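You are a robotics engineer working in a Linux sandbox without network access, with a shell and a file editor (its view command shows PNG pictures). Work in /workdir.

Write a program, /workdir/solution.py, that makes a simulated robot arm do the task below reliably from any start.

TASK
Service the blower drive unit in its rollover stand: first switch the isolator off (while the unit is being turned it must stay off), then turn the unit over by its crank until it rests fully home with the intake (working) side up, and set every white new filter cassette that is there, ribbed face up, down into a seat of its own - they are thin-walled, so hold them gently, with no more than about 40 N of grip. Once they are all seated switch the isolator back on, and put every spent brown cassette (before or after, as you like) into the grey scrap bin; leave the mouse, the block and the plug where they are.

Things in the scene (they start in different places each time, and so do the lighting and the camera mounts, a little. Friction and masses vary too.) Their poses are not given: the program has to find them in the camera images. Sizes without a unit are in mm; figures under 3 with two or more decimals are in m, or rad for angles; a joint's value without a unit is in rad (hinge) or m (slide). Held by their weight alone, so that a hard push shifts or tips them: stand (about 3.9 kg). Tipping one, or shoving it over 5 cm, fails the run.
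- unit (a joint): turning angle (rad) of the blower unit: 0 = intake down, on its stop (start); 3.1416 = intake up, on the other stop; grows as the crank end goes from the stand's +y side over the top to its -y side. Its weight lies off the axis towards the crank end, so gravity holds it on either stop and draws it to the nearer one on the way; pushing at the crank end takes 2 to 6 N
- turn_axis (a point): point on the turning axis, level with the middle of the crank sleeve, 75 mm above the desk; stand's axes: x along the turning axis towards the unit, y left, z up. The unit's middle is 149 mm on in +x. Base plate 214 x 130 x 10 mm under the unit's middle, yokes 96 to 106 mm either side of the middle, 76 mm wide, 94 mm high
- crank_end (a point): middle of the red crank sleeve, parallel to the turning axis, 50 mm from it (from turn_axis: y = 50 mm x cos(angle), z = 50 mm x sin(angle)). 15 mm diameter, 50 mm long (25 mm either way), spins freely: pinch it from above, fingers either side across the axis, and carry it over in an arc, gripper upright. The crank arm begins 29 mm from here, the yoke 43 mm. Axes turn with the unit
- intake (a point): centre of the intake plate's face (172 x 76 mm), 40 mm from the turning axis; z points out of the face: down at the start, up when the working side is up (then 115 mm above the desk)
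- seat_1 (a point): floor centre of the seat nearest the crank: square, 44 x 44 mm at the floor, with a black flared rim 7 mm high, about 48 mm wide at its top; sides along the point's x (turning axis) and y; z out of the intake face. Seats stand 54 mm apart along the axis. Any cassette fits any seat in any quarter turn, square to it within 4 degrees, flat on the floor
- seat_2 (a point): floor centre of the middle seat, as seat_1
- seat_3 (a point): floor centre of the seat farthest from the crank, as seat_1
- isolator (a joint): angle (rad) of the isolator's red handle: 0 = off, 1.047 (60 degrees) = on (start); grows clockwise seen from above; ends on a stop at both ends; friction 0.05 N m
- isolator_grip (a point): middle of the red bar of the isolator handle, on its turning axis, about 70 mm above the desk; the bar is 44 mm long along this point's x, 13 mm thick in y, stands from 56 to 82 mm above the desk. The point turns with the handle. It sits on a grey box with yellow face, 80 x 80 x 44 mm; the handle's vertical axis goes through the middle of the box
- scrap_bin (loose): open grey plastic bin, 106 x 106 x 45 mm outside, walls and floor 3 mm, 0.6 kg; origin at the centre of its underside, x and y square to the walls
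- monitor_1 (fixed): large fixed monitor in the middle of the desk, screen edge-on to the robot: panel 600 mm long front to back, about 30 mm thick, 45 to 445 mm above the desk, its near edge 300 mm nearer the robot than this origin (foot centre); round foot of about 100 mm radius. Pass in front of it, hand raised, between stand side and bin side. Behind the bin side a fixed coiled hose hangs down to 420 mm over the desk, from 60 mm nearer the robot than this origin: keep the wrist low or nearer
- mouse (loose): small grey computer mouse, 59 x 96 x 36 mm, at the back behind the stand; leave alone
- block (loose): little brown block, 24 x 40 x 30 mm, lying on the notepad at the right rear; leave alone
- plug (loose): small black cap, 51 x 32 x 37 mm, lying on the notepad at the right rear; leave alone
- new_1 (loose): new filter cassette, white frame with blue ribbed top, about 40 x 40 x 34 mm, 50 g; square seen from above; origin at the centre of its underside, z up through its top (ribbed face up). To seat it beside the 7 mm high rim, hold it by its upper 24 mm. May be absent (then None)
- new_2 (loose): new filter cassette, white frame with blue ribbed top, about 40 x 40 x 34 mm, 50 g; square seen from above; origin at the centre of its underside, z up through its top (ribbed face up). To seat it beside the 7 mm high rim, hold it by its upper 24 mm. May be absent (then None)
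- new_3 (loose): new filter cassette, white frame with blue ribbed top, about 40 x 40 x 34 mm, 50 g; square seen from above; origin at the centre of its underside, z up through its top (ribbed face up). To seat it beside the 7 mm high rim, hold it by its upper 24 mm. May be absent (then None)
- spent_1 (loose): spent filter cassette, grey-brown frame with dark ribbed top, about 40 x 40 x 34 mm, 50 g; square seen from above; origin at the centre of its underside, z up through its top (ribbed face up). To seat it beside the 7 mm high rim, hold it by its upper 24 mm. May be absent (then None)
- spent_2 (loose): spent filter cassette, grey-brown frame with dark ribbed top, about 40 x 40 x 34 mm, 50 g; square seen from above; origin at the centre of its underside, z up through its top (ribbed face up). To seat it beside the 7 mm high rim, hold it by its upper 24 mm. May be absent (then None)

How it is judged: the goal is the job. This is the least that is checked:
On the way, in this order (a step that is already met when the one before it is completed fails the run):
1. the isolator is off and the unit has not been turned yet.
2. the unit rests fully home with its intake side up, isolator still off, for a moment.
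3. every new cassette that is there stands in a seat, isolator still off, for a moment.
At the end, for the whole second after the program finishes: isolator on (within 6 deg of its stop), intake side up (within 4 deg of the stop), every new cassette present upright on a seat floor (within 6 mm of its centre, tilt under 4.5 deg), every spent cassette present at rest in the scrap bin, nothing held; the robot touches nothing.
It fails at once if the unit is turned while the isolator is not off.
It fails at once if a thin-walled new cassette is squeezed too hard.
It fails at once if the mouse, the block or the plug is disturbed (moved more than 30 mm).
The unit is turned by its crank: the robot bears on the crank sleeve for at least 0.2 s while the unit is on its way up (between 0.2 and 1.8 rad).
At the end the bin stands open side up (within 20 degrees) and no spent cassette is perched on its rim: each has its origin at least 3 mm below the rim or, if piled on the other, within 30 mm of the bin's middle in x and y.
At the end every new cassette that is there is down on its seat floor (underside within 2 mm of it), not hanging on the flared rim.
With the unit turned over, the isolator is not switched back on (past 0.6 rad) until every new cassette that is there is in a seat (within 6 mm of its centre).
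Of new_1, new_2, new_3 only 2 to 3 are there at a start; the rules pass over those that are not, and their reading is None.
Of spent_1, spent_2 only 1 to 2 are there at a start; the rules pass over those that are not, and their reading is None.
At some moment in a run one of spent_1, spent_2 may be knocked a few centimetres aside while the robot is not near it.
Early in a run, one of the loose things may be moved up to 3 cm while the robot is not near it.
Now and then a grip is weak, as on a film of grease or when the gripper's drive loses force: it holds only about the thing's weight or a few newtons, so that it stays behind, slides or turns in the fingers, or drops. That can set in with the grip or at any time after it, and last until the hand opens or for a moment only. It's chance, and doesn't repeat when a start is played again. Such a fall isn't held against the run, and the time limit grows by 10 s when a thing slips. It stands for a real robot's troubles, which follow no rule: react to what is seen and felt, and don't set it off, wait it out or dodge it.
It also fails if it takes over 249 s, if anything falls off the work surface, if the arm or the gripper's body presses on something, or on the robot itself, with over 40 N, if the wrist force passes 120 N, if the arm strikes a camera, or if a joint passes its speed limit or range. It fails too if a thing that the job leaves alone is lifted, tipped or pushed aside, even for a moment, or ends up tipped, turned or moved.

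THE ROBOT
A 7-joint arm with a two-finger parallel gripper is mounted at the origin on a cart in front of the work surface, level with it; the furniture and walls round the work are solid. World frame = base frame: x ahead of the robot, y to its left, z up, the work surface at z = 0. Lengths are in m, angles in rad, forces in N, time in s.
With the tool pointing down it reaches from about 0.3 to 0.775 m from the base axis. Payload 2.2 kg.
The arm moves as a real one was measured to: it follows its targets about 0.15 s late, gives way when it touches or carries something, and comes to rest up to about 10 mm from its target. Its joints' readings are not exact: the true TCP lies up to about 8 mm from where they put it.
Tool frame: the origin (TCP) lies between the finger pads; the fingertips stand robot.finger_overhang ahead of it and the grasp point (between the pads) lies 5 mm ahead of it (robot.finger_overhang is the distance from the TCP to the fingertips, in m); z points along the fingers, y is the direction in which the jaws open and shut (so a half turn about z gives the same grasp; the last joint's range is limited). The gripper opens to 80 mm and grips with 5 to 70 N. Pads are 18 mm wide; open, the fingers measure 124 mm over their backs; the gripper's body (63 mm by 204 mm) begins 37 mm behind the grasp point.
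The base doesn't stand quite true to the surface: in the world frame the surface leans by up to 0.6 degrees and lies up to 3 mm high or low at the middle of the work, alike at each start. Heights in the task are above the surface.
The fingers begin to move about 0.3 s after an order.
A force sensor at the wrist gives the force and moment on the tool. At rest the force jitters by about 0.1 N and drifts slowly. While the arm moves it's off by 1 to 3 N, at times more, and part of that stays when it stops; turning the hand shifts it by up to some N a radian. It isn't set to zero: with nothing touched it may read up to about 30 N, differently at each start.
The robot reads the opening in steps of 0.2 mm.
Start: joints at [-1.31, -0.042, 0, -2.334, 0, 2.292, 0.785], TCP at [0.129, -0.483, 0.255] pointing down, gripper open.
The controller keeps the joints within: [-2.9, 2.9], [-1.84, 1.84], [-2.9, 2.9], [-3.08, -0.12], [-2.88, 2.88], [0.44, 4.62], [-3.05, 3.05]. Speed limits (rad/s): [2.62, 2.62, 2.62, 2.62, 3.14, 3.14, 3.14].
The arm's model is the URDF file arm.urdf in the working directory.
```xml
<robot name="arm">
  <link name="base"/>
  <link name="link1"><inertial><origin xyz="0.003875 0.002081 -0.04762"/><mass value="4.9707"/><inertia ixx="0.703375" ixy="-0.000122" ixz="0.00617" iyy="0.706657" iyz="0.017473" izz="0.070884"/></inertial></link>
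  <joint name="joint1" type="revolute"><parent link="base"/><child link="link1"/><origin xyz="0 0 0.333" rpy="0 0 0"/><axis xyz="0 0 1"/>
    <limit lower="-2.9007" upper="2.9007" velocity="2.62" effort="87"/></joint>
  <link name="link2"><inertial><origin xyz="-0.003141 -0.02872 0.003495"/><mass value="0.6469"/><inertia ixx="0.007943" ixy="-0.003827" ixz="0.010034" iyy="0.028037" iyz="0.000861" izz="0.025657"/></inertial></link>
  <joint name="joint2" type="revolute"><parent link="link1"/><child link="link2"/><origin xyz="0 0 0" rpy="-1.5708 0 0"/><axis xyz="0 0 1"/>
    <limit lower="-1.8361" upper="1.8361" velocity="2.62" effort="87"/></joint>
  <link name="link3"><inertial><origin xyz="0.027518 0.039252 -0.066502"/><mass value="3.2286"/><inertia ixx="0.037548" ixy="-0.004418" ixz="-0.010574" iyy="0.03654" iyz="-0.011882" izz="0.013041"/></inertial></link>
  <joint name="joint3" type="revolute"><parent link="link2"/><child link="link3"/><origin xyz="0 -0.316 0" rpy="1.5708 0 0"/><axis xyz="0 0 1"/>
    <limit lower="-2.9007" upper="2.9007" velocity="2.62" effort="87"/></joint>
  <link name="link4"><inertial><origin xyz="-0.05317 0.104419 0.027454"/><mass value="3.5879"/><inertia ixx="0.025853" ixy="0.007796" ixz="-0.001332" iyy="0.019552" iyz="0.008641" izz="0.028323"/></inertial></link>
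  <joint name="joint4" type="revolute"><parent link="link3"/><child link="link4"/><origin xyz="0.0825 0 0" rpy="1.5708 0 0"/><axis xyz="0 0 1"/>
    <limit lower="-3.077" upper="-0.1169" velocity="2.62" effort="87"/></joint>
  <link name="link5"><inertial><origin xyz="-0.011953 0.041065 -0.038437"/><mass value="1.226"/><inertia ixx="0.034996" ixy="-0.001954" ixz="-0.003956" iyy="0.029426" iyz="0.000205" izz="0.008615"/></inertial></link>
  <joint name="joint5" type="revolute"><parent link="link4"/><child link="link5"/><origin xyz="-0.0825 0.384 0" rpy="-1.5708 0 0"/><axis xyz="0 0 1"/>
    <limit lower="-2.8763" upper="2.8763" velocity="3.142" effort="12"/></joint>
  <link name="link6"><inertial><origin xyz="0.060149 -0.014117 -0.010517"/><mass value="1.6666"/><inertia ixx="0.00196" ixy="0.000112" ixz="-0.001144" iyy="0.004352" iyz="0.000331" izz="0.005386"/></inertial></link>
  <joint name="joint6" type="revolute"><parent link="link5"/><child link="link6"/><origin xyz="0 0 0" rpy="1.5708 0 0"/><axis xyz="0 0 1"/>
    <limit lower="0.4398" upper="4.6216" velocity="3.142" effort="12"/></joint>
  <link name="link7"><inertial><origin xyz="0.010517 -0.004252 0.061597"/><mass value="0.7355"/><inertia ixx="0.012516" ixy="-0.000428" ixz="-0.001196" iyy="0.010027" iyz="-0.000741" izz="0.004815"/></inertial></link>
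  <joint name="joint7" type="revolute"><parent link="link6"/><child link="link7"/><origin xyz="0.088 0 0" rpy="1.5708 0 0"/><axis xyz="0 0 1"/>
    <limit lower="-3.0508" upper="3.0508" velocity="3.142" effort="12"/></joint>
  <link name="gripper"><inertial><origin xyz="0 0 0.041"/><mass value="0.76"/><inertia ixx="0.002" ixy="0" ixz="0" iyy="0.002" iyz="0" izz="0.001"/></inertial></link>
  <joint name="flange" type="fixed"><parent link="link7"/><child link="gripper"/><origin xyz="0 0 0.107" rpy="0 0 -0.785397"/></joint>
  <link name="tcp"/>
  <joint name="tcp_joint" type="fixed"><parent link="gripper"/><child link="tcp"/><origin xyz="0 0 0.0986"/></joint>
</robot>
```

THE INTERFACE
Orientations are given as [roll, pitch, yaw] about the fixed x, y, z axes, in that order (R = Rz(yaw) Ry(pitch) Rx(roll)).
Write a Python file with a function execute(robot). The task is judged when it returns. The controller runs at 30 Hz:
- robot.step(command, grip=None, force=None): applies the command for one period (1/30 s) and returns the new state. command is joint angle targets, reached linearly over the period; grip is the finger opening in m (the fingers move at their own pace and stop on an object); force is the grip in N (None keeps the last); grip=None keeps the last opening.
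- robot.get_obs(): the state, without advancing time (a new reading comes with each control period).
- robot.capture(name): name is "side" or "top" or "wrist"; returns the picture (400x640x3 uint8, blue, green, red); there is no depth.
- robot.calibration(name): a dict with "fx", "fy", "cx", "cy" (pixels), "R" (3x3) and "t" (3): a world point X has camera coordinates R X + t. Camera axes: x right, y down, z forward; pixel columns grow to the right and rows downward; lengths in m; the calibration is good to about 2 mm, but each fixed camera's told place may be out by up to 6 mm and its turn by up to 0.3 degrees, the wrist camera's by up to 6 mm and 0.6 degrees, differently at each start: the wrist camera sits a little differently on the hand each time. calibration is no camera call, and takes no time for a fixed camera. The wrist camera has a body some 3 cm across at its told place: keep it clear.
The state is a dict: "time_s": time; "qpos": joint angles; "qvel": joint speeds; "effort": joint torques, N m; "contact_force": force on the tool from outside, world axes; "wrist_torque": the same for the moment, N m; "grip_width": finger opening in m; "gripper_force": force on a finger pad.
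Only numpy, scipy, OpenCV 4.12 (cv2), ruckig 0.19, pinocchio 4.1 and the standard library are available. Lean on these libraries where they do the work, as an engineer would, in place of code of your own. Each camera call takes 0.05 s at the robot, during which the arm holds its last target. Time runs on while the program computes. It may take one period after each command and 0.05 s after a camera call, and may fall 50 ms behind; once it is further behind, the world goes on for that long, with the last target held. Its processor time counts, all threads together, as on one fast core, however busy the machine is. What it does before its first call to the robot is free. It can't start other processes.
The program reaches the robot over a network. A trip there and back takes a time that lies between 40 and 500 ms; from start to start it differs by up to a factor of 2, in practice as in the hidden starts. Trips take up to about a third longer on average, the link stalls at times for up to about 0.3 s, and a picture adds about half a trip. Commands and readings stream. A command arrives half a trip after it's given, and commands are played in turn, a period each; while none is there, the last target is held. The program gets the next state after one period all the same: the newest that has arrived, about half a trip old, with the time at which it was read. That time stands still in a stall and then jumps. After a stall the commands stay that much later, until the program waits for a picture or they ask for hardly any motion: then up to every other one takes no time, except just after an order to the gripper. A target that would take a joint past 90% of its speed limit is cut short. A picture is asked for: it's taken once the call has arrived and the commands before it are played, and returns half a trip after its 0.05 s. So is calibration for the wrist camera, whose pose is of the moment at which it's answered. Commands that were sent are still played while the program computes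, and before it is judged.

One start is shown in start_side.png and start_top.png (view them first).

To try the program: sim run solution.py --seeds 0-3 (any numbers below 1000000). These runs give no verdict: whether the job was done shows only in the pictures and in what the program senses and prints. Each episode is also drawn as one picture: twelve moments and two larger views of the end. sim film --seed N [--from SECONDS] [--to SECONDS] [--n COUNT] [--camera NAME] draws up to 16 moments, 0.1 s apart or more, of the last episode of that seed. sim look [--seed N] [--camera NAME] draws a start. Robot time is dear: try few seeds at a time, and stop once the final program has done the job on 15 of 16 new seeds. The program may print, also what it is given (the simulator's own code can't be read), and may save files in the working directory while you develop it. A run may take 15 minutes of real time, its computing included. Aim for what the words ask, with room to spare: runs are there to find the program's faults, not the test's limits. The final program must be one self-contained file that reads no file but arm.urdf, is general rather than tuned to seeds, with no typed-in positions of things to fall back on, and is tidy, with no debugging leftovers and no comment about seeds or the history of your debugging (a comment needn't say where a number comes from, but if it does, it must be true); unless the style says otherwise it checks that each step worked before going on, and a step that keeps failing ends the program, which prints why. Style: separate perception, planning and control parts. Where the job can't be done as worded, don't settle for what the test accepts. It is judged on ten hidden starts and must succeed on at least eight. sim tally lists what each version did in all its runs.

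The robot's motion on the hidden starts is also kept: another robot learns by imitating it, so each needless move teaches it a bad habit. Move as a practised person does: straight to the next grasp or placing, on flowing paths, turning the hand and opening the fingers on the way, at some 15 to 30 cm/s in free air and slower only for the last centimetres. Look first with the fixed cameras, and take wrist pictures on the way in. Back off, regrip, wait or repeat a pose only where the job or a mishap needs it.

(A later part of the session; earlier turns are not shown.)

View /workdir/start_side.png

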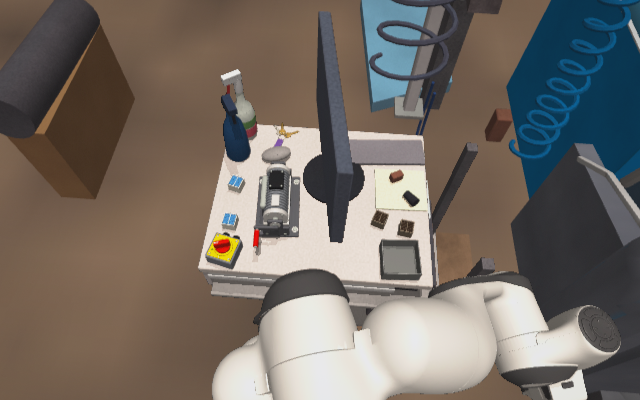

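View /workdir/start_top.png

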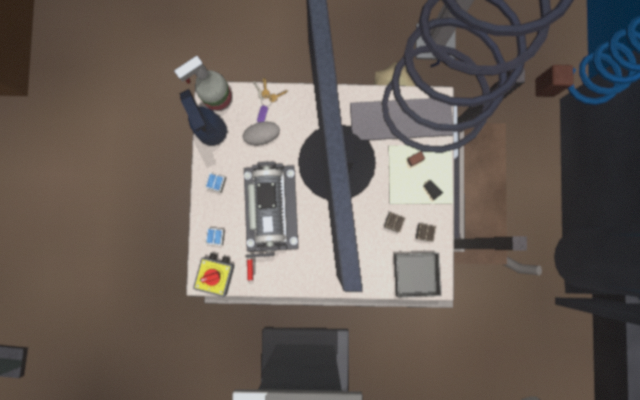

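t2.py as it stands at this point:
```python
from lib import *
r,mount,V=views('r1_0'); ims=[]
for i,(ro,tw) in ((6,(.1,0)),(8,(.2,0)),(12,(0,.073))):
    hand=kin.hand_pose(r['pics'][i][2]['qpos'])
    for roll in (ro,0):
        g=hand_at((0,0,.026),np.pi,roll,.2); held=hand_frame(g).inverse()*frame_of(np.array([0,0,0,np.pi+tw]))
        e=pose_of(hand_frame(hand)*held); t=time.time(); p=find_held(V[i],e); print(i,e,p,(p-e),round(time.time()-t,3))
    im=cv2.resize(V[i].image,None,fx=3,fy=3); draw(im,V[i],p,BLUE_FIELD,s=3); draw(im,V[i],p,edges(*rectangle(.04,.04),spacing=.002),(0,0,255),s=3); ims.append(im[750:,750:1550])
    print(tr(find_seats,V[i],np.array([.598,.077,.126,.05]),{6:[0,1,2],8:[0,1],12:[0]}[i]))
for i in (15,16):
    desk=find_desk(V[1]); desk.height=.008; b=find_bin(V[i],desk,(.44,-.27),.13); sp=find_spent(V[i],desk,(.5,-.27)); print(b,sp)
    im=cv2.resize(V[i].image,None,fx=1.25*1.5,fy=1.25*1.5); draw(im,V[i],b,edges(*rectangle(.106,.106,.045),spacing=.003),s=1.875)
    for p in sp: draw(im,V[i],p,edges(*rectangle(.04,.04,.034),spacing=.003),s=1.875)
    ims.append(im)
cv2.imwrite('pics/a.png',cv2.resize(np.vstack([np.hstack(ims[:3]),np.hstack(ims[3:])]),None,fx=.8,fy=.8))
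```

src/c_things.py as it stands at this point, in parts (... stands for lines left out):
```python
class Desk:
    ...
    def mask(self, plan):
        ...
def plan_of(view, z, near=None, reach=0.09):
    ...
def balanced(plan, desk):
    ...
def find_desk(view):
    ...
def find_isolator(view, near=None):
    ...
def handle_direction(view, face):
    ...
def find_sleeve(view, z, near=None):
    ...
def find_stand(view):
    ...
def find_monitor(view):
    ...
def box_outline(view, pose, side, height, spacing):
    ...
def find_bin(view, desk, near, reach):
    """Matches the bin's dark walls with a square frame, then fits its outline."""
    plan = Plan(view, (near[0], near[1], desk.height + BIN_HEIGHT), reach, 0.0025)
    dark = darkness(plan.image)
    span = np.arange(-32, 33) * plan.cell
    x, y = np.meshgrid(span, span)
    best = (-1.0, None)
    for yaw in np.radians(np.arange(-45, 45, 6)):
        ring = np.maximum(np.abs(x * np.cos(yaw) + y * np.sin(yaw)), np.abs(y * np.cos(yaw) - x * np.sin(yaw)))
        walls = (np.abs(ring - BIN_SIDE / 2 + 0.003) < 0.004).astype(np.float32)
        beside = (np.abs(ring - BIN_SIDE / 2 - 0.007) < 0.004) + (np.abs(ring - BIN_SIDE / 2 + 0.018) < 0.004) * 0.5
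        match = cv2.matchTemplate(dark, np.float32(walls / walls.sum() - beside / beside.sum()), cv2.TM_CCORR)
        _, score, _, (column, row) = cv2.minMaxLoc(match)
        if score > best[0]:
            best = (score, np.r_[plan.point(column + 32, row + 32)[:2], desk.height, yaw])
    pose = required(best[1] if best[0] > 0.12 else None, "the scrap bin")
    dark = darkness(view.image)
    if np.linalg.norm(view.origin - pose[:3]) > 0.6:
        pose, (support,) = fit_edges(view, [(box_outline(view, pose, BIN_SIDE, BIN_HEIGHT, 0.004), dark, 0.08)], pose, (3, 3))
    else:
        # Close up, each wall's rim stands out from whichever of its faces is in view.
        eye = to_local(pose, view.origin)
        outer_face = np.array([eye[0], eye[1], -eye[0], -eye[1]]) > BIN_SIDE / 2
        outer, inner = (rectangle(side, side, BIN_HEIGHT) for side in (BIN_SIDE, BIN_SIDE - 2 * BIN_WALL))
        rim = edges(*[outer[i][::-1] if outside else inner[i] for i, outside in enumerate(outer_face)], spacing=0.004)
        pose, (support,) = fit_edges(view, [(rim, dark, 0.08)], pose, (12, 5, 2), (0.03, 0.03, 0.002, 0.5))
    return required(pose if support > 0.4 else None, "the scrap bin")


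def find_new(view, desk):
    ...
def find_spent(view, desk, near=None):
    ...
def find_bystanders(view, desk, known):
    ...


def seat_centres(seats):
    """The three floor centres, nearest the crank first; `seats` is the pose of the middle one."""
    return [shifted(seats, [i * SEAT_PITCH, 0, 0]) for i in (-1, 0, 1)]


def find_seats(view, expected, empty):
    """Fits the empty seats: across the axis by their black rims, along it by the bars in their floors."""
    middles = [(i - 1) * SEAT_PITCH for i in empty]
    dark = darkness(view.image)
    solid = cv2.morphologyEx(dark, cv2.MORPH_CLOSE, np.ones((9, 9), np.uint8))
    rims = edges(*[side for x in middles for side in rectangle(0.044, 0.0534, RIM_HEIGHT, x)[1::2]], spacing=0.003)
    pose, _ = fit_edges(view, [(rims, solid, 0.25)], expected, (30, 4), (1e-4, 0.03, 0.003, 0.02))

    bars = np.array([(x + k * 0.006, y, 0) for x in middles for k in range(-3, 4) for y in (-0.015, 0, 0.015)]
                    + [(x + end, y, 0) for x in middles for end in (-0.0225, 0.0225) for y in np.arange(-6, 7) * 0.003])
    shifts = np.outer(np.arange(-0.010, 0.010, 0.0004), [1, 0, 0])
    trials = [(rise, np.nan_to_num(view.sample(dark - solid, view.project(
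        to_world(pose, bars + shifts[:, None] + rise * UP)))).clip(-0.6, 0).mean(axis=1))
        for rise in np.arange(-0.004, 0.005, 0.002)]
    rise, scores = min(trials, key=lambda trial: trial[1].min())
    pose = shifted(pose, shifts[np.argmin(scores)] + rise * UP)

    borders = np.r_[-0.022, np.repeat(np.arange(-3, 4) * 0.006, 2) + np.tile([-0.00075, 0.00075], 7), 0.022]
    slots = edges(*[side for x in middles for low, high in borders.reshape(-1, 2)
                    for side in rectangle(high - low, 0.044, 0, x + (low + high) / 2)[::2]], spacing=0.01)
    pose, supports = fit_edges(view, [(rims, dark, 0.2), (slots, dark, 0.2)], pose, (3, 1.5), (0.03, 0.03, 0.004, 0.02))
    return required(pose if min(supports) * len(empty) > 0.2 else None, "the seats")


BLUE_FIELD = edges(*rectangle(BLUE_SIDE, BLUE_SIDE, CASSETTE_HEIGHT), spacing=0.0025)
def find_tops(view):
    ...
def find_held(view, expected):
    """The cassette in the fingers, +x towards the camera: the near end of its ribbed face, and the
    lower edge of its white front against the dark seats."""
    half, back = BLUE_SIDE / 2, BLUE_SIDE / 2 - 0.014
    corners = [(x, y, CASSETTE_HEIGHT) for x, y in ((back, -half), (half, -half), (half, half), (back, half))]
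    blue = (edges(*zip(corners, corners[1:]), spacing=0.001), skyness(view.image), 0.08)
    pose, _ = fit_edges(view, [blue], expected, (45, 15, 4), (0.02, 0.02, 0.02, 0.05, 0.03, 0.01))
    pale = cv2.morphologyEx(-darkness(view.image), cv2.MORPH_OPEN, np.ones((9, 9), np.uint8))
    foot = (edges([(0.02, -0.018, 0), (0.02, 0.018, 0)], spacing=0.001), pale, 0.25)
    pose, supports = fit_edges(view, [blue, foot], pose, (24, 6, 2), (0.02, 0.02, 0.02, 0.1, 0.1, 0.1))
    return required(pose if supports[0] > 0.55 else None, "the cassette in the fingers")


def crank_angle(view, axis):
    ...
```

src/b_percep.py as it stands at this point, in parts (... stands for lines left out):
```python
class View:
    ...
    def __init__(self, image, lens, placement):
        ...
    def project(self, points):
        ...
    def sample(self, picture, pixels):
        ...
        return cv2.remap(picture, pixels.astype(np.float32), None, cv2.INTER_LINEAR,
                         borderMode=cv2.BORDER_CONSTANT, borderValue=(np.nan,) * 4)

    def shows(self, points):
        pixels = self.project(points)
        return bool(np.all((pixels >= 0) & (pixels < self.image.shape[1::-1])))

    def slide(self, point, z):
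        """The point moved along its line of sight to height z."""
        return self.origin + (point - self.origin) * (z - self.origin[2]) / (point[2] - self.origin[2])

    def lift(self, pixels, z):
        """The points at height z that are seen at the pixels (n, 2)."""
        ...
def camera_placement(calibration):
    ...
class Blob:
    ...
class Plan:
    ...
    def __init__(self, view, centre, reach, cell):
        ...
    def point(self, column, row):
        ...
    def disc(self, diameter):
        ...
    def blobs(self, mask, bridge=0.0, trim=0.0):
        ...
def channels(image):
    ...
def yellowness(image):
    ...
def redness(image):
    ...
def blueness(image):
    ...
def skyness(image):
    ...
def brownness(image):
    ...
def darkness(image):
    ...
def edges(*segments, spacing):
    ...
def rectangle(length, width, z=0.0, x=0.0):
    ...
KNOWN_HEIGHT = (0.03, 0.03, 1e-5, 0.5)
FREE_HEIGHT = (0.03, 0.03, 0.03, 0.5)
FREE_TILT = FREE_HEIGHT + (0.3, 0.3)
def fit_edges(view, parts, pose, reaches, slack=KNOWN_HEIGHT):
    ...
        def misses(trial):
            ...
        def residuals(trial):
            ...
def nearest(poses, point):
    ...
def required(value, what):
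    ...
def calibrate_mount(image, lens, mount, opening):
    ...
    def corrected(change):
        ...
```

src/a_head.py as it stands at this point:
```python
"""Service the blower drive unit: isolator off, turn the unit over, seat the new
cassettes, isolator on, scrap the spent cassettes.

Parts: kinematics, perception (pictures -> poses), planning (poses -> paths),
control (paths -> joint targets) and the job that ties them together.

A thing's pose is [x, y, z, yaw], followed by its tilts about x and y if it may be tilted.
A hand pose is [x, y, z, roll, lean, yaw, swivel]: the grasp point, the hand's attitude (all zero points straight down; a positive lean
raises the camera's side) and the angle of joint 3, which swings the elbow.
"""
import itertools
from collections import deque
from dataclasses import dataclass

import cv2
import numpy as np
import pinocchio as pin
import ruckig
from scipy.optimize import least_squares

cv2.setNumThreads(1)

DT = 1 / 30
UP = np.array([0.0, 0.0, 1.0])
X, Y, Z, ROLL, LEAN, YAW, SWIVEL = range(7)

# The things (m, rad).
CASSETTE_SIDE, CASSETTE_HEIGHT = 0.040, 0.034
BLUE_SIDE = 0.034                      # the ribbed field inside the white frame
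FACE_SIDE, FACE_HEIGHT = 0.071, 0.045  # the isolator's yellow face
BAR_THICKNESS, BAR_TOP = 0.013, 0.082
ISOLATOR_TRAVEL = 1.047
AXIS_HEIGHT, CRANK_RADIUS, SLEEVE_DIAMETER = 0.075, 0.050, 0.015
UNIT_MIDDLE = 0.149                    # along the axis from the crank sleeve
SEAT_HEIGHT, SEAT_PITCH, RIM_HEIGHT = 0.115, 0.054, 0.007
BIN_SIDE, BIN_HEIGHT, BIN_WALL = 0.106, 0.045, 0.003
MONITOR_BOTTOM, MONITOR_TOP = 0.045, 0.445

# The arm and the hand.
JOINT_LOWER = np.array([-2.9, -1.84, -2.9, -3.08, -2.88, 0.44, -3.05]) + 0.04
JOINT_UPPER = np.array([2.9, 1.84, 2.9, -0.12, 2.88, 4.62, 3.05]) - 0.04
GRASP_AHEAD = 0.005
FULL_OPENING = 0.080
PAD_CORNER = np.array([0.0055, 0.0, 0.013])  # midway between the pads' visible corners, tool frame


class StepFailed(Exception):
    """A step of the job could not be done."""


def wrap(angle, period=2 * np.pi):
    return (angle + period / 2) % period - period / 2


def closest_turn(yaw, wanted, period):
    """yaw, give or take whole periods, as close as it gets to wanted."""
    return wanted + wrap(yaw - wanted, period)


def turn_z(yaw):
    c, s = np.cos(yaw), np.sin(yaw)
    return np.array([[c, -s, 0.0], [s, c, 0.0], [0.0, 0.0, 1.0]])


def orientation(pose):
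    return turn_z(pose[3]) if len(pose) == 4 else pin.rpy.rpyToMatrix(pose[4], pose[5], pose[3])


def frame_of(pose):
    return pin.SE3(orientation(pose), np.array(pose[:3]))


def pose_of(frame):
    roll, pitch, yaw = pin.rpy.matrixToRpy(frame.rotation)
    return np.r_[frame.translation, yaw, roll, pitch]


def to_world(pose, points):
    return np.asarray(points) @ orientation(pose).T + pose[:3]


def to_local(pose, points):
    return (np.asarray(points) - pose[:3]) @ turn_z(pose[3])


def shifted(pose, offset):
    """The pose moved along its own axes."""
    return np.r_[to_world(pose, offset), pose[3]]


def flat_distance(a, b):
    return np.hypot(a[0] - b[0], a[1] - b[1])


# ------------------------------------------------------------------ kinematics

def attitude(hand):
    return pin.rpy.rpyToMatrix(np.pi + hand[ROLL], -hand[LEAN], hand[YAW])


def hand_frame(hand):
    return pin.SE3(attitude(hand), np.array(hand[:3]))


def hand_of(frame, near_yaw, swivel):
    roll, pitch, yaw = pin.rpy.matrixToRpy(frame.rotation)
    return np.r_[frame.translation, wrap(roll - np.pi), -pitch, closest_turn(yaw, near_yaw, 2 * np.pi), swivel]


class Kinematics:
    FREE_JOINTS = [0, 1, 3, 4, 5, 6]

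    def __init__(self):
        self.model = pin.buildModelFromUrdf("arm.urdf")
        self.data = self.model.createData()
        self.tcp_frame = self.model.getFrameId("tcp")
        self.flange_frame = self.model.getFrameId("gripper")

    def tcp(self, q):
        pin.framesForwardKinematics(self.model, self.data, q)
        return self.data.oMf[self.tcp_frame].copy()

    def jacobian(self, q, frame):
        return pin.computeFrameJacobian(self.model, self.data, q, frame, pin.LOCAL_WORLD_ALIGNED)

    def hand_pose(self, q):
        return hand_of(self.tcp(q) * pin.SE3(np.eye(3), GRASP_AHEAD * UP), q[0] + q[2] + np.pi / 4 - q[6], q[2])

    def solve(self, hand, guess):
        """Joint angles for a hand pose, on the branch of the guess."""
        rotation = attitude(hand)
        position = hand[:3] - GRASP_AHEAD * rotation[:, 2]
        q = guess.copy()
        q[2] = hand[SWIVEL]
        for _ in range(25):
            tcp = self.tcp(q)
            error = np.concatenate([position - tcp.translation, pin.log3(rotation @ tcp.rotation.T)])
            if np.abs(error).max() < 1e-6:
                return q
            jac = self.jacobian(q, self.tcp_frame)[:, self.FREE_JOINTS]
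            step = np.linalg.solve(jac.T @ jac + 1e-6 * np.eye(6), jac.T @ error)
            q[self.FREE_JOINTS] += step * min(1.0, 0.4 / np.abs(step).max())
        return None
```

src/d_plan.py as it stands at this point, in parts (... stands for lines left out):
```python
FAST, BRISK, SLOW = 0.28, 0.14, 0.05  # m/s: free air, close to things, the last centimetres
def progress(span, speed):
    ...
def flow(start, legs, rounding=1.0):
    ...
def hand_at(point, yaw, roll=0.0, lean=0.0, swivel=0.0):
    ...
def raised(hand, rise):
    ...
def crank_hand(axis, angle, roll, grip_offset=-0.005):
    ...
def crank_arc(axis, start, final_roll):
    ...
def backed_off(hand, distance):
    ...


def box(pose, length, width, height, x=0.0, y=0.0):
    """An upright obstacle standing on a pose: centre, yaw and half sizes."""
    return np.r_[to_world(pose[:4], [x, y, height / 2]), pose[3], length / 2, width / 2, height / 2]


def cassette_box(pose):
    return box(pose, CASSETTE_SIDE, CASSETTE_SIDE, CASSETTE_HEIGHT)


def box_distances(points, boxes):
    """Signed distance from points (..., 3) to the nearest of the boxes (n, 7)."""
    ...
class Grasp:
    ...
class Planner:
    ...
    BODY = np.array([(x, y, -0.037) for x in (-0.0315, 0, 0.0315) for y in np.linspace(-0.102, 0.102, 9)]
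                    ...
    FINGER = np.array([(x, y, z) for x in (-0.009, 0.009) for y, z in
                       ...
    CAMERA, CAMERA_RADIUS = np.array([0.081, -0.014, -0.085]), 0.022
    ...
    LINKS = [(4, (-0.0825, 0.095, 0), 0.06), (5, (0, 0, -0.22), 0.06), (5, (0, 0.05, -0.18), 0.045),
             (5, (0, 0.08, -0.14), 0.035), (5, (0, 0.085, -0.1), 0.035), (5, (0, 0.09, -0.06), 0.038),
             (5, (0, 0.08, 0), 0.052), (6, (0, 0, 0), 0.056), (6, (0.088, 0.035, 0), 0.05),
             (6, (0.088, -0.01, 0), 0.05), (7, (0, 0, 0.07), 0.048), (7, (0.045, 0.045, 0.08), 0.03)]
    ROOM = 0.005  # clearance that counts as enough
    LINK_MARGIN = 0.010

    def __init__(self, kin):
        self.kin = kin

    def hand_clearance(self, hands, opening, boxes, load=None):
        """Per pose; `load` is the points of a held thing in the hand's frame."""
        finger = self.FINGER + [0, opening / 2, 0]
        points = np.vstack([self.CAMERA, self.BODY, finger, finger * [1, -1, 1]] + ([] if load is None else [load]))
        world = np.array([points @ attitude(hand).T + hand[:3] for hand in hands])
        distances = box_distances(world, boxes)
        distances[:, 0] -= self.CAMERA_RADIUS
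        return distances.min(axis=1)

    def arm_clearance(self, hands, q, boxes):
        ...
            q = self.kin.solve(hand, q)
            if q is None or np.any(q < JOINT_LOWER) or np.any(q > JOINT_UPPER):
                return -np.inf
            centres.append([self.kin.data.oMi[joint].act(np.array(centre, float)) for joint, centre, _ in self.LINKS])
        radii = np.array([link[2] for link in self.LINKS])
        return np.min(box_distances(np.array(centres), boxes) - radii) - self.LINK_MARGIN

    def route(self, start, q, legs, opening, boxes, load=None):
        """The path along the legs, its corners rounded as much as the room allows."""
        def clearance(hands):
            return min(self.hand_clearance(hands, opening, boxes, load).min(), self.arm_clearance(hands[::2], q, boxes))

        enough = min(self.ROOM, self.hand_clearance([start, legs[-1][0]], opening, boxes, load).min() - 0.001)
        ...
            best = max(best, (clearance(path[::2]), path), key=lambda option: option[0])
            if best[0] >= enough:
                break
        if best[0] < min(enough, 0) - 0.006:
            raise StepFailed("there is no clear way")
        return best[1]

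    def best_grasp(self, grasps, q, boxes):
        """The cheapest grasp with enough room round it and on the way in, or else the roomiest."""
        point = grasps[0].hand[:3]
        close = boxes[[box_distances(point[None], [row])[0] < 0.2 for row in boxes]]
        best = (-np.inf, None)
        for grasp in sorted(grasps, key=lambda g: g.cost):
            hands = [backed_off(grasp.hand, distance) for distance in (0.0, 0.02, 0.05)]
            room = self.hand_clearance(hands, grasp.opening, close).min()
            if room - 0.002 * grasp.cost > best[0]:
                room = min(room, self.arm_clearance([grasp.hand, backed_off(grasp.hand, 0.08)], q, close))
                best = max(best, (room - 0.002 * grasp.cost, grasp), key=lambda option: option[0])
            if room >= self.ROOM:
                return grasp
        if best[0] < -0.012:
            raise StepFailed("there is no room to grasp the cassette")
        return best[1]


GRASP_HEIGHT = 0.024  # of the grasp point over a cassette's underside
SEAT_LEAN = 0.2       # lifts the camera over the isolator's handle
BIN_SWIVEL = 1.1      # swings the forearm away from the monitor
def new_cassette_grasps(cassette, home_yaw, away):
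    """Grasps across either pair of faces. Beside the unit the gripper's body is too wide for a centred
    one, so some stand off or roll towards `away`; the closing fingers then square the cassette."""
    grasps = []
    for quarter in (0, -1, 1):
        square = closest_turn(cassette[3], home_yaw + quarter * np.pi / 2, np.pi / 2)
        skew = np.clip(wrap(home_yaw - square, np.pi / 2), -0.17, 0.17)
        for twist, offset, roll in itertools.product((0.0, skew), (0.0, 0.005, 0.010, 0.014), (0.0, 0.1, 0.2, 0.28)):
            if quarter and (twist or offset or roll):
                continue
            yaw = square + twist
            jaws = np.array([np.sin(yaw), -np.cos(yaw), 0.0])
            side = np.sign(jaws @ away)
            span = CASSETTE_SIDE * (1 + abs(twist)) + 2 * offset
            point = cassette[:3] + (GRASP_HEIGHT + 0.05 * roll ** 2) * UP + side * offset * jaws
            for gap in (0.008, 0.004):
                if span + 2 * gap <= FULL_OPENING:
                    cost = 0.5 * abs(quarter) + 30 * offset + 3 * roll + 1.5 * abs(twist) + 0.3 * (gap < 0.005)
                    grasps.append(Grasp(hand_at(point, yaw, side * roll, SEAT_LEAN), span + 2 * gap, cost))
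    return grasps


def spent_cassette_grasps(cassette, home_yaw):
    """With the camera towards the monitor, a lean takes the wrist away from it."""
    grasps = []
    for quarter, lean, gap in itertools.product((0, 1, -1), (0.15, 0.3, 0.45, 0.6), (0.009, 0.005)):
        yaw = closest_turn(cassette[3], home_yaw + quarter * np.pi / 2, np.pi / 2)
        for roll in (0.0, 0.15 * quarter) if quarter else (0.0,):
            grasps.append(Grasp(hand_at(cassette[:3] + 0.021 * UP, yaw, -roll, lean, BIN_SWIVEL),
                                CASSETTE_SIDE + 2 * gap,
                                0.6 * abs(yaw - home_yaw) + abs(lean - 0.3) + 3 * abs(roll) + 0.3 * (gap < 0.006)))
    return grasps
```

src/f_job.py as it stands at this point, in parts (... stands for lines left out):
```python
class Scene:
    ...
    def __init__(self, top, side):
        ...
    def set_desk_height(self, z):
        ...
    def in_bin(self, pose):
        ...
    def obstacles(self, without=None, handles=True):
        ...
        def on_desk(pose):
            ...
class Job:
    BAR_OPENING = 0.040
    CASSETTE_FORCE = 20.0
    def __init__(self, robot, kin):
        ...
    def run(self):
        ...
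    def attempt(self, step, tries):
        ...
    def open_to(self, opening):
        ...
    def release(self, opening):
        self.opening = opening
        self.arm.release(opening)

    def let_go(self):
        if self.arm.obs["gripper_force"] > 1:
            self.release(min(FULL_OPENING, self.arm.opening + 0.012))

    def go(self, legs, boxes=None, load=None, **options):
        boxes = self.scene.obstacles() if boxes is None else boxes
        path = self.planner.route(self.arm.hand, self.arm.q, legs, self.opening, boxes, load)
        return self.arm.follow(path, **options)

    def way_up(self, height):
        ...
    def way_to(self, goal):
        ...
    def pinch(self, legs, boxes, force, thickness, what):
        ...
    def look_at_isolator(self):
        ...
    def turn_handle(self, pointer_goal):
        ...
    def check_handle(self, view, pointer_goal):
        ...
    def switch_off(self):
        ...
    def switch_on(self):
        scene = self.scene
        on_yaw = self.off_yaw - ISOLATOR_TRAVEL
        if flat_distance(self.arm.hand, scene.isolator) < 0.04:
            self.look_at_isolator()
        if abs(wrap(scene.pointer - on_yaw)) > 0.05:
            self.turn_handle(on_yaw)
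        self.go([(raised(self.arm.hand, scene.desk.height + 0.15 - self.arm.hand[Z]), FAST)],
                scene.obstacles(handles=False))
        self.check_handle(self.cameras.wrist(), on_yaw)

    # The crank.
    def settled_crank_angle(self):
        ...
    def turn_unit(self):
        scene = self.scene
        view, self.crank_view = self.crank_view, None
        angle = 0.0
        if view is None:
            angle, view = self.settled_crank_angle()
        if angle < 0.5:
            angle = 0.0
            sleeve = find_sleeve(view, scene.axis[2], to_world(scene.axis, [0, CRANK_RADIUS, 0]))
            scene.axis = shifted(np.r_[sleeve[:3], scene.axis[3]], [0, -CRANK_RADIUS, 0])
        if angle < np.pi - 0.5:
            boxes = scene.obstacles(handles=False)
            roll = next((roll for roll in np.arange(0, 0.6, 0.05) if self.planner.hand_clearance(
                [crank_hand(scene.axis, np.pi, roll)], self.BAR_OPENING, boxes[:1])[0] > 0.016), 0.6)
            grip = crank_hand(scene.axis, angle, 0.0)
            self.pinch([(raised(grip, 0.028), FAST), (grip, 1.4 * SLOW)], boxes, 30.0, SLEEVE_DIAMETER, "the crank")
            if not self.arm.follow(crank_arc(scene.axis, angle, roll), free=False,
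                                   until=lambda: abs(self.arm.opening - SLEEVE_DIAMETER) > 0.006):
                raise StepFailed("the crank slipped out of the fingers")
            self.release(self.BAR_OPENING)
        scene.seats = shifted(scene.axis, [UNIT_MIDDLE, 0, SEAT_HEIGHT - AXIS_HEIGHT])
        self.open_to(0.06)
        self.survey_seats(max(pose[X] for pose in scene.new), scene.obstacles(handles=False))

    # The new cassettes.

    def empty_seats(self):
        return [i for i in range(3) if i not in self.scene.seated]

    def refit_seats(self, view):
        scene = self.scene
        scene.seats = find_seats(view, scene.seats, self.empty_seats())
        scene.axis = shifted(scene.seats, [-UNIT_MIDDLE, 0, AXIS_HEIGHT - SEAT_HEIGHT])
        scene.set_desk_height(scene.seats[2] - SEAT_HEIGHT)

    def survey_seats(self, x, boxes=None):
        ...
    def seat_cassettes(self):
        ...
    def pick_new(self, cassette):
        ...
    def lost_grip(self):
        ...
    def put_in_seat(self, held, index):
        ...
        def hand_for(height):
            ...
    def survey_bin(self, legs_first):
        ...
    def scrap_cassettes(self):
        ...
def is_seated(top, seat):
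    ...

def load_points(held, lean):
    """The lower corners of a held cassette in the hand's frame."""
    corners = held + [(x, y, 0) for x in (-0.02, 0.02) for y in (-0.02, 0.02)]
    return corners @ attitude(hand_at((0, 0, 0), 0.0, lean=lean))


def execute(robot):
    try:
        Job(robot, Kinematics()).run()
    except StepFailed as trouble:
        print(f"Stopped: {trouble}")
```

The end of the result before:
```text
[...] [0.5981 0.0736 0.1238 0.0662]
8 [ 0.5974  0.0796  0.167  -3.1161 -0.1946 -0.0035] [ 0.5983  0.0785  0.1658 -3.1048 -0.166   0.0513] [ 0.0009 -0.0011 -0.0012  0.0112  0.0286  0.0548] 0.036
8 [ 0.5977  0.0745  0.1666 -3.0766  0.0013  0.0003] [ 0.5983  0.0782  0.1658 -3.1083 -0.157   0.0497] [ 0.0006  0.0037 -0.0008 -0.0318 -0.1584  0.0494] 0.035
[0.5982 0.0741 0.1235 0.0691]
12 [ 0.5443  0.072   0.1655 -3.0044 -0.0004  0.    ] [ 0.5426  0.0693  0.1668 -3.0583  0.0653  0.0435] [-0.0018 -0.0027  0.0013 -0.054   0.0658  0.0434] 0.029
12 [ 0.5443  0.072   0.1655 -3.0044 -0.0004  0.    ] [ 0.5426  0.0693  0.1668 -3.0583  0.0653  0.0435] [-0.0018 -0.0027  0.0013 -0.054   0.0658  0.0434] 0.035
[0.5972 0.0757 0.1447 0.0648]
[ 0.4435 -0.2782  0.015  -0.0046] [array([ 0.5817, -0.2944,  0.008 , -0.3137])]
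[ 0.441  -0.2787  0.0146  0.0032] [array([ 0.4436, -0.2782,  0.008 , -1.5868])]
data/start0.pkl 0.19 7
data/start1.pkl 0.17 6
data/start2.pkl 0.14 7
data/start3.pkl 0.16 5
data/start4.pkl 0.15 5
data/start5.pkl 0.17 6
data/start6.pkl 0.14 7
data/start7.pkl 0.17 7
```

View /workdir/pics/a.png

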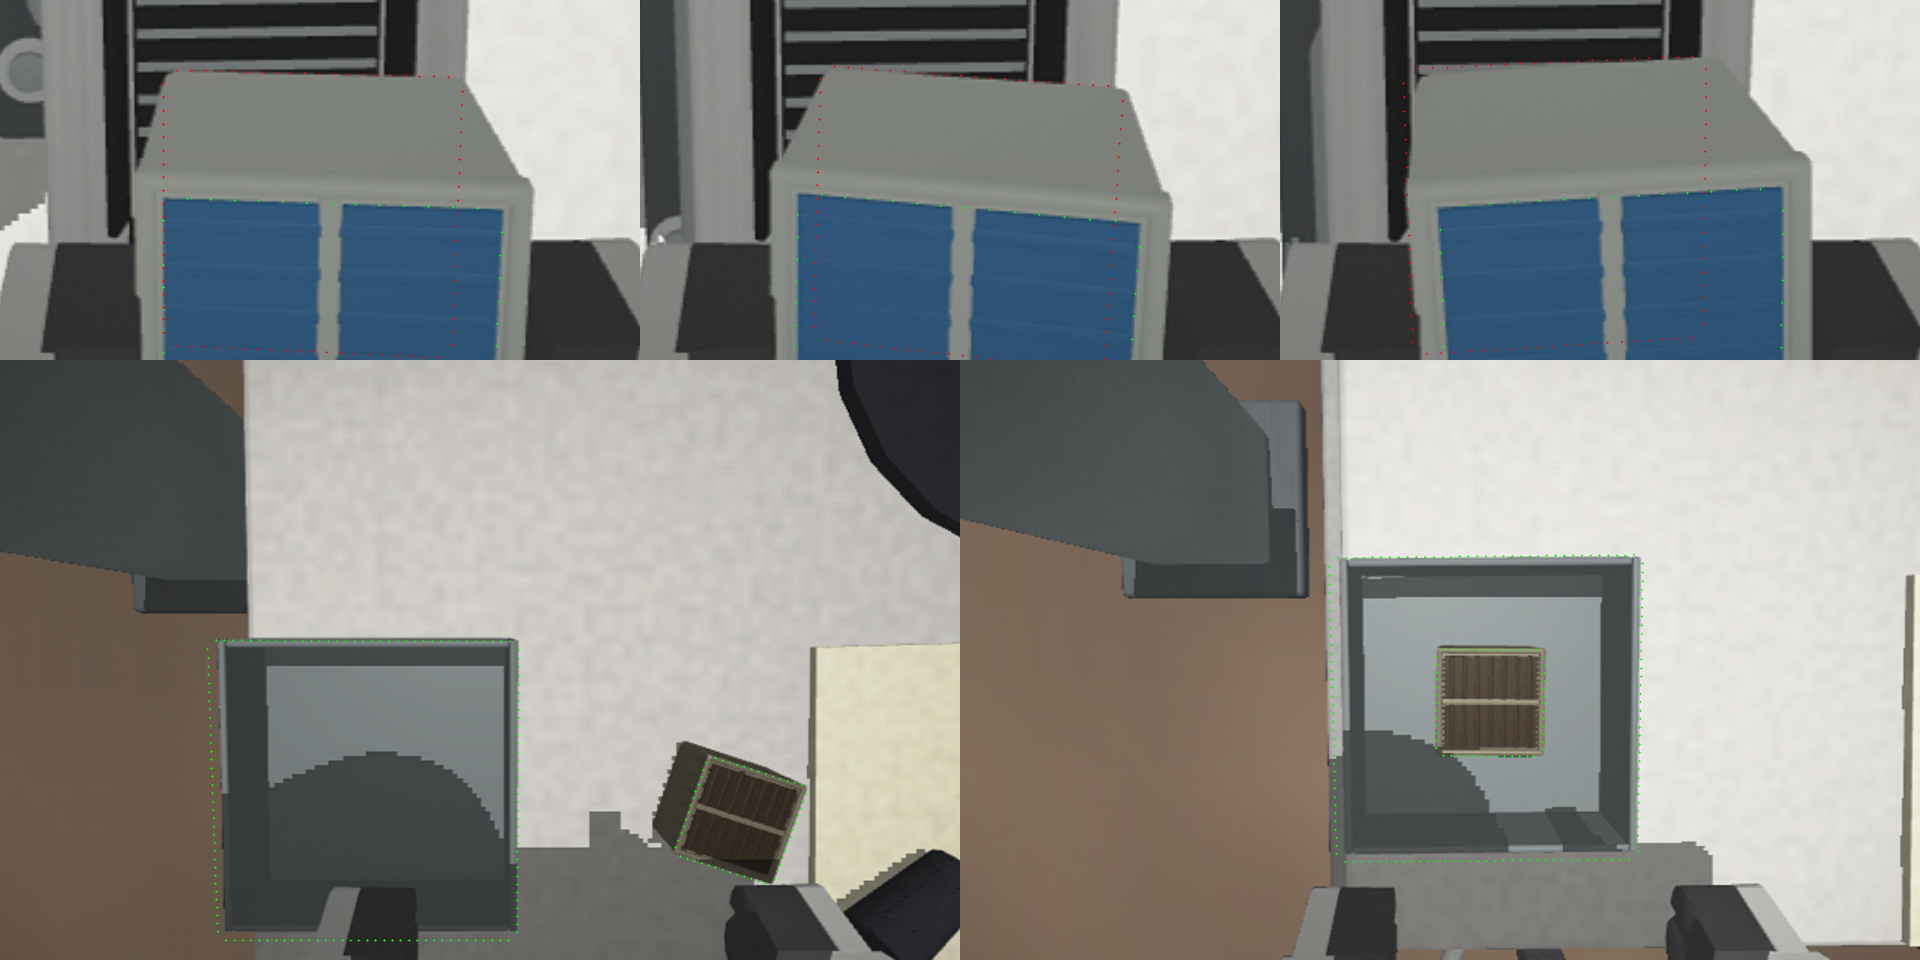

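```bash
cd /workdir; python - <<'E'
def rep(a,b):
    global s
    assert a in s,a
    s=s.replace(a,b)
s=open('src/c_things.py').read()
rep("edges([(0.02, -0.018, 0), (0.02, 0.018, 0)], spacing=0.001)","edges([(0.0184, -0.017, 0), (0.0184, 0.017, 0)], spacing=0.001)")
a=s.index("    if np.linalg.norm(view.origin - pose[:3]) > 0.6:"); b=s.index("        # Close up, each")
s=s[:a]+'''    close = np.linalg.norm(view.origin - pose[:3]) < 0.6
    outline = box_outline(view, pose, BIN_SIDE, BIN_HEIGHT, 0.004)
    pose, (support,) = fit_edges(view, [(outline, dark, 0.08)], pose, (12, 3) if close else (3, 3))
    if close:
'''+s[b:]
rep("pose, (12, 5, 2), (0.03, 0.03, 0.002, 0.5))","pose, (3, 3, 2), (0.03, 0.03, 0.002, 0.5))")
rep("def find_seats(view, expected, empty):","def find_seats(view, expected, empty, height_slack):")
rep("(30, 4), (1e-4, 0.03, 0.003, 0.02))","(30, 4), (1e-4, 0.03, height_slack / 3, 0.02))")
rep("for rise in np.arange(-0.004, 0.005, 0.002)]","for rise in np.linspace(-height_slack, height_slack, 5)]")
rep("(0.03, 0.03, 0.004, 0.02))","(0.03, 0.03, height_slack / 2, 0.02))")
rep("min(supports) * len(empty) > 0.2 ","min(supports) * len(empty) > 0.15 ")
open('src/c_things.py','w').write(s)
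s=open('src/b_percep.py').read()
rep('''    def slide(''','''    def above(self, points):
        """The same view without the rows from the points' downwards."""
        cropped = copy.copy(self)
        cropped.image = self.image[:max(20, int(self.project(points)[:, 1].min()) - 3)]
        return cropped

    def slide(''')
open('src/b_percep.py','w').write(s)
s=open('src/a_head.py').read()
rep("import itertools","import copy\nimport itertools")
open('src/a_head.py','w').write(s)

s=open('src/d_plan.py').read()
rep("def best_grasp(self, grasps, q, boxes):","def best_grasp(self, grasps, q, boxes, held=None):")
rep("room = self.hand_clearance(hands, grasp.opening, close).min()","room = self.hand_clearance(hands, grasp.opening, close, held).min()")
rep('''    def hand_clearance(self, hands, opening, boxes, load=None):
        """Per pose; `load` is the points of a held thing in the hand's frame."""
''','''    def hand_clearance(self, hands, opening, boxes, held=None):
        """Per pose; `held` is the frame of a held cassette in the hand's."""
''')
rep("+ ([] if load is None else [load]))","\n                           + ([] if held is None else [to_world(pose_of(held), UNDERSIDE)]))")
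s=s.replace("boxes, load","boxes, held").replace("[1, -1, 1]] \n","[1, -1, 1]]\n")
rep('''def cassette_box(pose):''','''UNDERSIDE = np.array([(x, y, 0.0) for x in (-0.02, 0, 0.02) for y in (-0.02, 0, 0.02)])


def cassette_box(pose):''')
rep("there is no room to grasp the cassette","there is no room for the hand")
rep('''some stand off or roll towards `away`; the closing fingers then square the cassette."""''','''some stand off, twist or roll towards `away`; the closing fingers then draw the cassette in."""''')
a=s.index("def spent_cassette_grasps")
s=s[:a]+'''def spent_cassette_grasps(cassette, home_yaw):
    """With the camera towards the monitor, a lean takes the wrist away from it."""
    grasps = []
    for quarter, lean, gap in itertools.product((0, 1, -1), (0.15, 0.3, 0.45, 0.6, 0.75), (0.009, 0.005)):
        yaw = closest_turn(cassette[3], home_yaw + quarter * np.pi / 2, np.pi / 2)
        for roll in (0.0, 0.15 * quarter) if quarter else (0.0,):
            grasps.append(Grasp(hand_at(cassette[:3] + (0.021 + 0.005 * lean) * UP, yaw, roll, lean, BIN_SWIVEL),
                                CASSETTE_SIDE + 2 * gap,
                                0.6 * abs(yaw - home_yaw) + abs(lean - 0.3) + 3 * abs(roll) + 0.3 * (gap < 0.006)))
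    return grasps


def held_frame(hand, cassette):
    """A gripped cassette's frame in the hand's: +x towards the camera, midway between the pads."""
    quarters = closest_turn(cassette[3], hand[YAW], np.pi / 2) - cassette[3]
    held = hand_frame(hand).inverse() * frame_of(cassette) * pin.SE3(turn_z(quarters), np.zeros(3))
    held.translation = held.translation - [0, held.act(GRASP_HEIGHT * UP)[1], 0]
    return held


def hand_placing(held, pose, swivel=0.0):
    """The hand pose that puts the held cassette at a pose."""
    return hand_of(frame_of(pose) * held.inverse(), pose[3], swivel)


def bin_placings(held, scrap_bin, yaw, opening, offsets):
    """Hand poses that hold the cassette just over the bin's floor, at offsets from its middle."""
    placings = []
    for quarter, offset in itertools.product((0, 1, -1), offsets):
        place = np.r_[scrap_bin[:3], closest_turn(scrap_bin[3], yaw + quarter * np.pi / 2, np.pi / 2)]
        place = shifted(place, [offset, 0, BIN_WALL + 0.004])
        placings.append(Grasp(hand_placing(held, place, BIN_SWIVEL), opening, abs(place[3] - yaw)))
    return placings
'''
open('src/d_plan.py','w').write(s)

s=open('src/f_job.py').read()
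s=s.replace("boxes=None, load=None","boxes=None, held=None").replace("self.opening, boxes, load)","self.opening, boxes, held)")
a=s.index("    def refit_seats("); b=s.index("def execute(")
s=s[:a]+'''    def refit_seats(self, view, height_slack):
        scene = self.scene
        scene.seats = find_seats(view, scene.seats, self.empty_seats(), height_slack)
        scene.axis = shifted(scene.seats, [-UNIT_MIDDLE, 0, AXIS_HEIGHT - SEAT_HEIGHT])
        scene.set_desk_height(scene.seats[2] - SEAT_HEIGHT)

    def survey_seats(self, along, boxes=None):
        """From between the unit and the row of cassettes, sees which stand in a seat and where the rest are."""
        scene = self.scene
        over = hand_at(to_world(scene.seats, [along, 0.055, 0.08]), scene.seats[3] + np.pi, lean=SEAT_LEAN)
        self.go(self.way_up(0.175 if scene.seated else 0.135) + [(over, FAST)], boxes)
        view = self.cameras.wrist()
        tops = find_tops(view)
        in_view = [i for i, seat in enumerate(seat_centres(scene.seats))
                   if view.shows(to_world(seat, BLUE_FIELD[0] * [1.15, 1.15, 1]))]
        for i in in_view:
            top = nearest(tops, seat_centres(scene.seats)[i])
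            if top is not None and flat_distance(top, seat_centres(scene.seats)[i]) < 0.02:
                scene.seated[i] = top
            else:
                scene.seated.pop(i, None)
        if set(in_view) & set(self.empty_seats()):
            self.refit_seats(view, 0.004)
        print("  seats", np.round(scene.seats, 4), in_view)
        loose = []
        for top in tops:
            seat = nearest(seat_centres(scene.seats), top)
            offset = to_local(seat, top[:3])
            print("  top", np.round(offset * 1000, 1), np.round([wrap(top[3] - seat[3], np.pi / 2), *top[4:]], 3))
            if flat_distance(top, seat) < 0.02:
                if not is_seated(top, seat):
                    scene.seated = {i: pose for i, pose in scene.seated.items() if pose is not top}
                    loose.append(top)
            elif abs(top[2] - scene.desk.height) < 0.012:
                face = view.slide(to_world(top, CASSETTE_HEIGHT * UP), scene.desk.height + CASSETTE_HEIGHT)
                loose.append(np.r_[face - CASSETTE_HEIGHT * UP, top[3]])
            else:
                loose.append(top)
        unseen = [pose for pose in scene.new if all(flat_distance(pose, other) > 0.04 for other in loose)]
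        missing = scene.new_count - len(scene.seated) - len(loose)
        self.in_sight = loose
        scene.new = loose + unseen[:max(missing, 0)]

    def seat_cassettes(self):
        scene = self.scene
        while len(scene.seated) < scene.new_count:
            if not self.in_sight:
                self.survey_seats(np.clip(to_local(scene.seats, scene.new[0][:3])[0], -0.05, 0.06) if scene.new else 0.02)
                if len(scene.seated) == scene.new_count:
                    break
            if not self.in_sight:
                raise StepFailed("a new cassette is out of sight")
            cassette = max(self.in_sight, key=lambda pose: (pose[2] > scene.desk.height + 0.05, pose[X]))
            self.in_sight = []
            # The far seats come first, so that the camera keeps the empty ones in view.
            index = self.empty_seats()[scene.new_count - len(scene.seated) - 1]
            before = len(scene.seated)
            self.put_in_seat(self.pick_new(cassette), index)
            self.survey_seats((index - 1) * SEAT_PITCH + 0.016)
            if len(scene.seated) <= before:
                raise StepFailed("the cassette does not stand in its seat")

    def pick_new(self, cassette):
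        """Returns the cassette's frame in the hand's."""
        scene = self.scene
        boxes = scene.obstacles(without=cassette)
        away = turn_z(scene.seats[3])[:, 1] * np.sign(to_local(scene.seats, cassette[:3])[1])
        grasp = self.planner.best_grasp(new_cassette_grasps(cassette, scene.seats[3] + np.pi, away), self.arm.q, boxes)
        print("  grasp", np.round(grasp.hand, 3), np.round(grasp.hand[:3] - cassette[:3], 4), round(grasp.opening, 3),
              self.planner.hand_clearance([grasp.hand], grasp.opening, boxes))
        self.open_to(grasp.opening)
        legs = [(backed_off(grasp.hand, 0.025), FAST), (grasp.hand, 1.4 * SLOW)]
        if cassette[2] < scene.desk.height + 0.05:
            legs.insert(0, (backed_off(grasp.hand, 0.12), FAST))
        self.pinch(legs, boxes, self.CASSETTE_FORCE, CASSETTE_SIDE, "a new cassette")
        scene.new = [pose for pose in scene.new if pose is not cassette]
        self.last_picked = cassette
        return held_frame(self.arm.actual(), cassette)

    def lost_grip(self):
        return abs(self.arm.opening - self.opening) > 0.008

    def put_in_seat(self, held, index):
        scene = self.scene

        def hand_for(height):
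            return hand_placing(held, seat_centres(scene.seats)[index] + np.r_[height * UP, np.pi])

        hover = hand_for(0.044)
        if not self.go(self.way_up(hover[Z] - scene.desk.height - 0.012) + [(hover, FAST)], held=held,
                       until=self.lost_grip):
            scene.new.append(self.last_picked)
            raise StepFailed("the cassette slipped out of the fingers")
        for _ in range(3):
            view = self.cameras.wrist()
            hand = hand_frame(self.arm.actual())
            was = pose_of(hand * held)
            seen = find_held(view, pose_of(hand * held))
            print("  held", np.round(1000 * (seen - was), 1))
            held = hand.inverse() * frame_of(seen)
            was = scene.seats
            self.refit_seats(view.above(to_world(seen, UNDERSIDE)), 0.002)
            print("  seats", np.round(scene.seats, 4), np.round(1000 * (scene.seats - was), 1))
            path = flow(self.arm.hand, [(hand_for(0.013), BRISK), (hand_for(0.0), 0.03)], 0.6)
            self.arm.follow(path, until=lambda: self.arm.felt()[2] < -7.0)
            self.arm.wait(0.2)
            short = self.arm.actual()[Z] - hand_for(0.0)[Z]
            print("  short", np.round(1000 * (self.arm.actual() - hand_for(0.0)), 1), np.round(self.arm.felt(), 1))
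            if short < 0.0045 or self.lost_grip():
                break
            self.arm.follow(flow(self.arm.hand, [(hand_for(0.04), BRISK)]))
        self.release(0.058)
        scene.seated[index] = seat_centres(scene.seats)[index]

    # The spent cassettes.

    def survey_bin(self, height):
        scene = self.scene
        places = np.array([scene.bin[:2]] + [pose[:2] for pose in scene.spent if not scene.in_bin(pose)])
        middle = (places.min(axis=0) + places.max(axis=0)) / 2
        over = hand_at((middle[0], min(middle[1] - 0.04, scene.monitor[Y] - 0.17), scene.desk.height + 0.16),
                       np.pi / 2, lean=0.3, swivel=BIN_SWIVEL)
        self.go(self.way_up(height) + self.way_to(over), scene.obstacles(handles=False))
        view = self.cameras.wrist()
        scene.bin = find_bin(view, scene.desk, scene.bin, 0.13)
        scene.set_desk_height(scene.bin[2])
        scene.spent = find_spent(view, scene.desk, middle)
        print("  bin", np.round(scene.bin, 4), np.round(scene.spent, 4).tolist())

    def scrap_cassettes(self):
        scene = self.scene
        self.open_to(0.058)
        self.survey_bin(0.12)
        while True:
            waiting = [pose for pose in scene.spent if not scene.in_bin(pose)]
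            binned = [pose for pose in scene.spent if scene.in_bin(pose)]
            if not waiting:
                break
            cassette = max(waiting, key=lambda pose: pose[Y])
            boxes = scene.obstacles(without=cassette)
            grasp = self.planner.best_grasp(spent_cassette_grasps(cassette, np.pi / 2), self.arm.q, boxes)
            print("  grasp", np.round(grasp.hand, 3), grasp.opening,
                  self.planner.hand_clearance([grasp.hand], grasp.opening, boxes), self.planner.arm_clearance([grasp.hand], self.arm.q, boxes))
            self.open_to(grasp.opening)
            self.pinch([(backed_off(grasp.hand, 0.07), FAST), (backed_off(grasp.hand, 0.022), FAST),
                        (grasp.hand, 1.4 * SLOW)], boxes, self.CASSETTE_FORCE, CASSETTE_SIDE, "a spent cassette")
            held = held_frame(self.arm.actual(), cassette)
            offsets = [0.0] if scene.spent_count == 1 else [-0.0225, 0.0225]
            placing = self.planner.best_grasp(bin_placings(held, scene.bin, grasp.hand[YAW], 0.051, offsets),
                                              self.arm.q, boxes, held)
            print("  place", np.round(placing.hand, 3), self.planner.hand_clearance([placing.hand], placing.opening, boxes, held))
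            above = raised(placing.hand, BIN_HEIGHT + 0.012)
            carried = self.go(self.way_up(above[Z] - scene.desk.height) + [(above, FAST), (placing.hand, 0.1)], boxes,
                              held, until=lambda: self.lost_grip() or self.arm.felt()[2] < -7.0)
            if not carried and not scene.in_bin(self.arm.hand):
                raise StepFailed("the cassette slipped out of the fingers")
            self.release(placing.opening)
            scene.spent = [pose for pose in scene.spent if pose is not cassette]
            self.survey_bin(0.09)
            if sum(not scene.in_bin(pose) for pose in scene.spent) >= len(waiting):
                raise StepFailed("the cassette is not in the bin")
        if len(binned) < scene.spent_count:
            print("  count", len(binned))


def is_seated(top, seat):
    offset = to_local(seat, to_world(top, CASSETTE_HEIGHT * UP)) - CASSETTE_HEIGHT * UP
    return (np.abs(offset[:2]).max() < 0.005 and offset[2] < 0.0045 and np.hypot(*top[4:]) < 0.1
            and abs(wrap(top[3] - seat[3], np.pi / 2)) < 0.12)


'''+s[b:]
rep("self.survey_seats(max(pose[X] for pose in scene.new), scene.obstacles(handles=False))","self.survey_seats(0.045, scene.obstacles(handles=False))")
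rep('''        self.check_handle(self.cameras.wrist(), on_yaw)
''','''        self.check_handle(self.cameras.wrist(), on_yaw)
        scene.spent = find_spent(self.cameras.fixed("top"), scene.desk) or scene.spent
''')
open('src/f_job.py','w').write(s)
E
python - <<'E'
exec(open('/workdir/src/a_head.py').read())
print(attitude(np.array([0,0,0,.15,0,np.pi,0]))[:,2],attitude(np.array([0,0,0,.15,0,0,0]))[:,2])
E
sed -i 's/print(tr(find_seats,V\[i\],\(.*\)\[i\]))/print(tr(find_seats,V[i].above(to_world(p,UNDERSIDE)),\1[i],.002))/' t2.py; python t2.py
```

```text
[-1.83008931e-17 -1.49438132e-01 -9.88771078e-01] [ 0.          0.14943813 -0.98877108]
6 [ 0.6518  0.0814  0.1676 -3.1002 -0.1001 -0.0036] [ 0.6509  0.0812  0.1653 -3.0803 -0.0894  0.0068] [-0.0009 -0.0002 -0.0023  0.0199  0.0106  0.0104] 0.039
6 [ 0.6519  0.0789  0.1675 -3.0804 -0.0021 -0.0026] [ 0.6509  0.0811  0.1653 -3.0819 -0.0854  0.0069] [-0.001   0.0022 -0.0022 -0.0015 -0.0833  0.0095] 0.036
[0.5981 0.0735 0.1238 0.0649]
8 [ 0.5974  0.0796  0.167  -3.1161 -0.1946 -0.0035] [ 0.5966  0.0788  0.1653 -3.093  -0.1726  0.0068] [-0.0008 -0.0008 -0.0017  0.0231  0.0221  0.0103] 0.036
8 [ 0.5977  0.0745  0.1666 -3.0766  0.0013  0.0003] [ 0.5967  0.0785  0.1653 -3.0966 -0.1638  0.0061] [-0.001   0.0039 -0.0013 -0.02   -0.1651  0.0058] 0.038
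[0.5982 0.074  0.1233 0.0681]
12 [ 0.5443  0.072   0.1655 -3.0044 -0.0004  0.    ] [ 0.541   0.0702  0.1657 -3.0464  0.0364 -0.0056] [-0.0034 -0.0018  0.0002 -0.042   0.0369 -0.0057] 0.022
12 [ 0.5443  0.072   0.1655 -3.0044 -0.0004  0.    ] [ 0.541   0.0702  0.1657 -3.0464  0.0364 -0.0056] [-0.0034 -0.0018  0.0002 -0.042   0.0369 -0.0057] 0.022
cannot see the seats
[ 0.4437 -0.2785  0.0096 -0.0038] [array([ 0.5817, -0.2944,  0.008 , -0.3137])]
[ 0.4428 -0.2783  0.0091  0.0022] [array([ 0.4436, -0.2782,  0.008 , -1.5868])]
```

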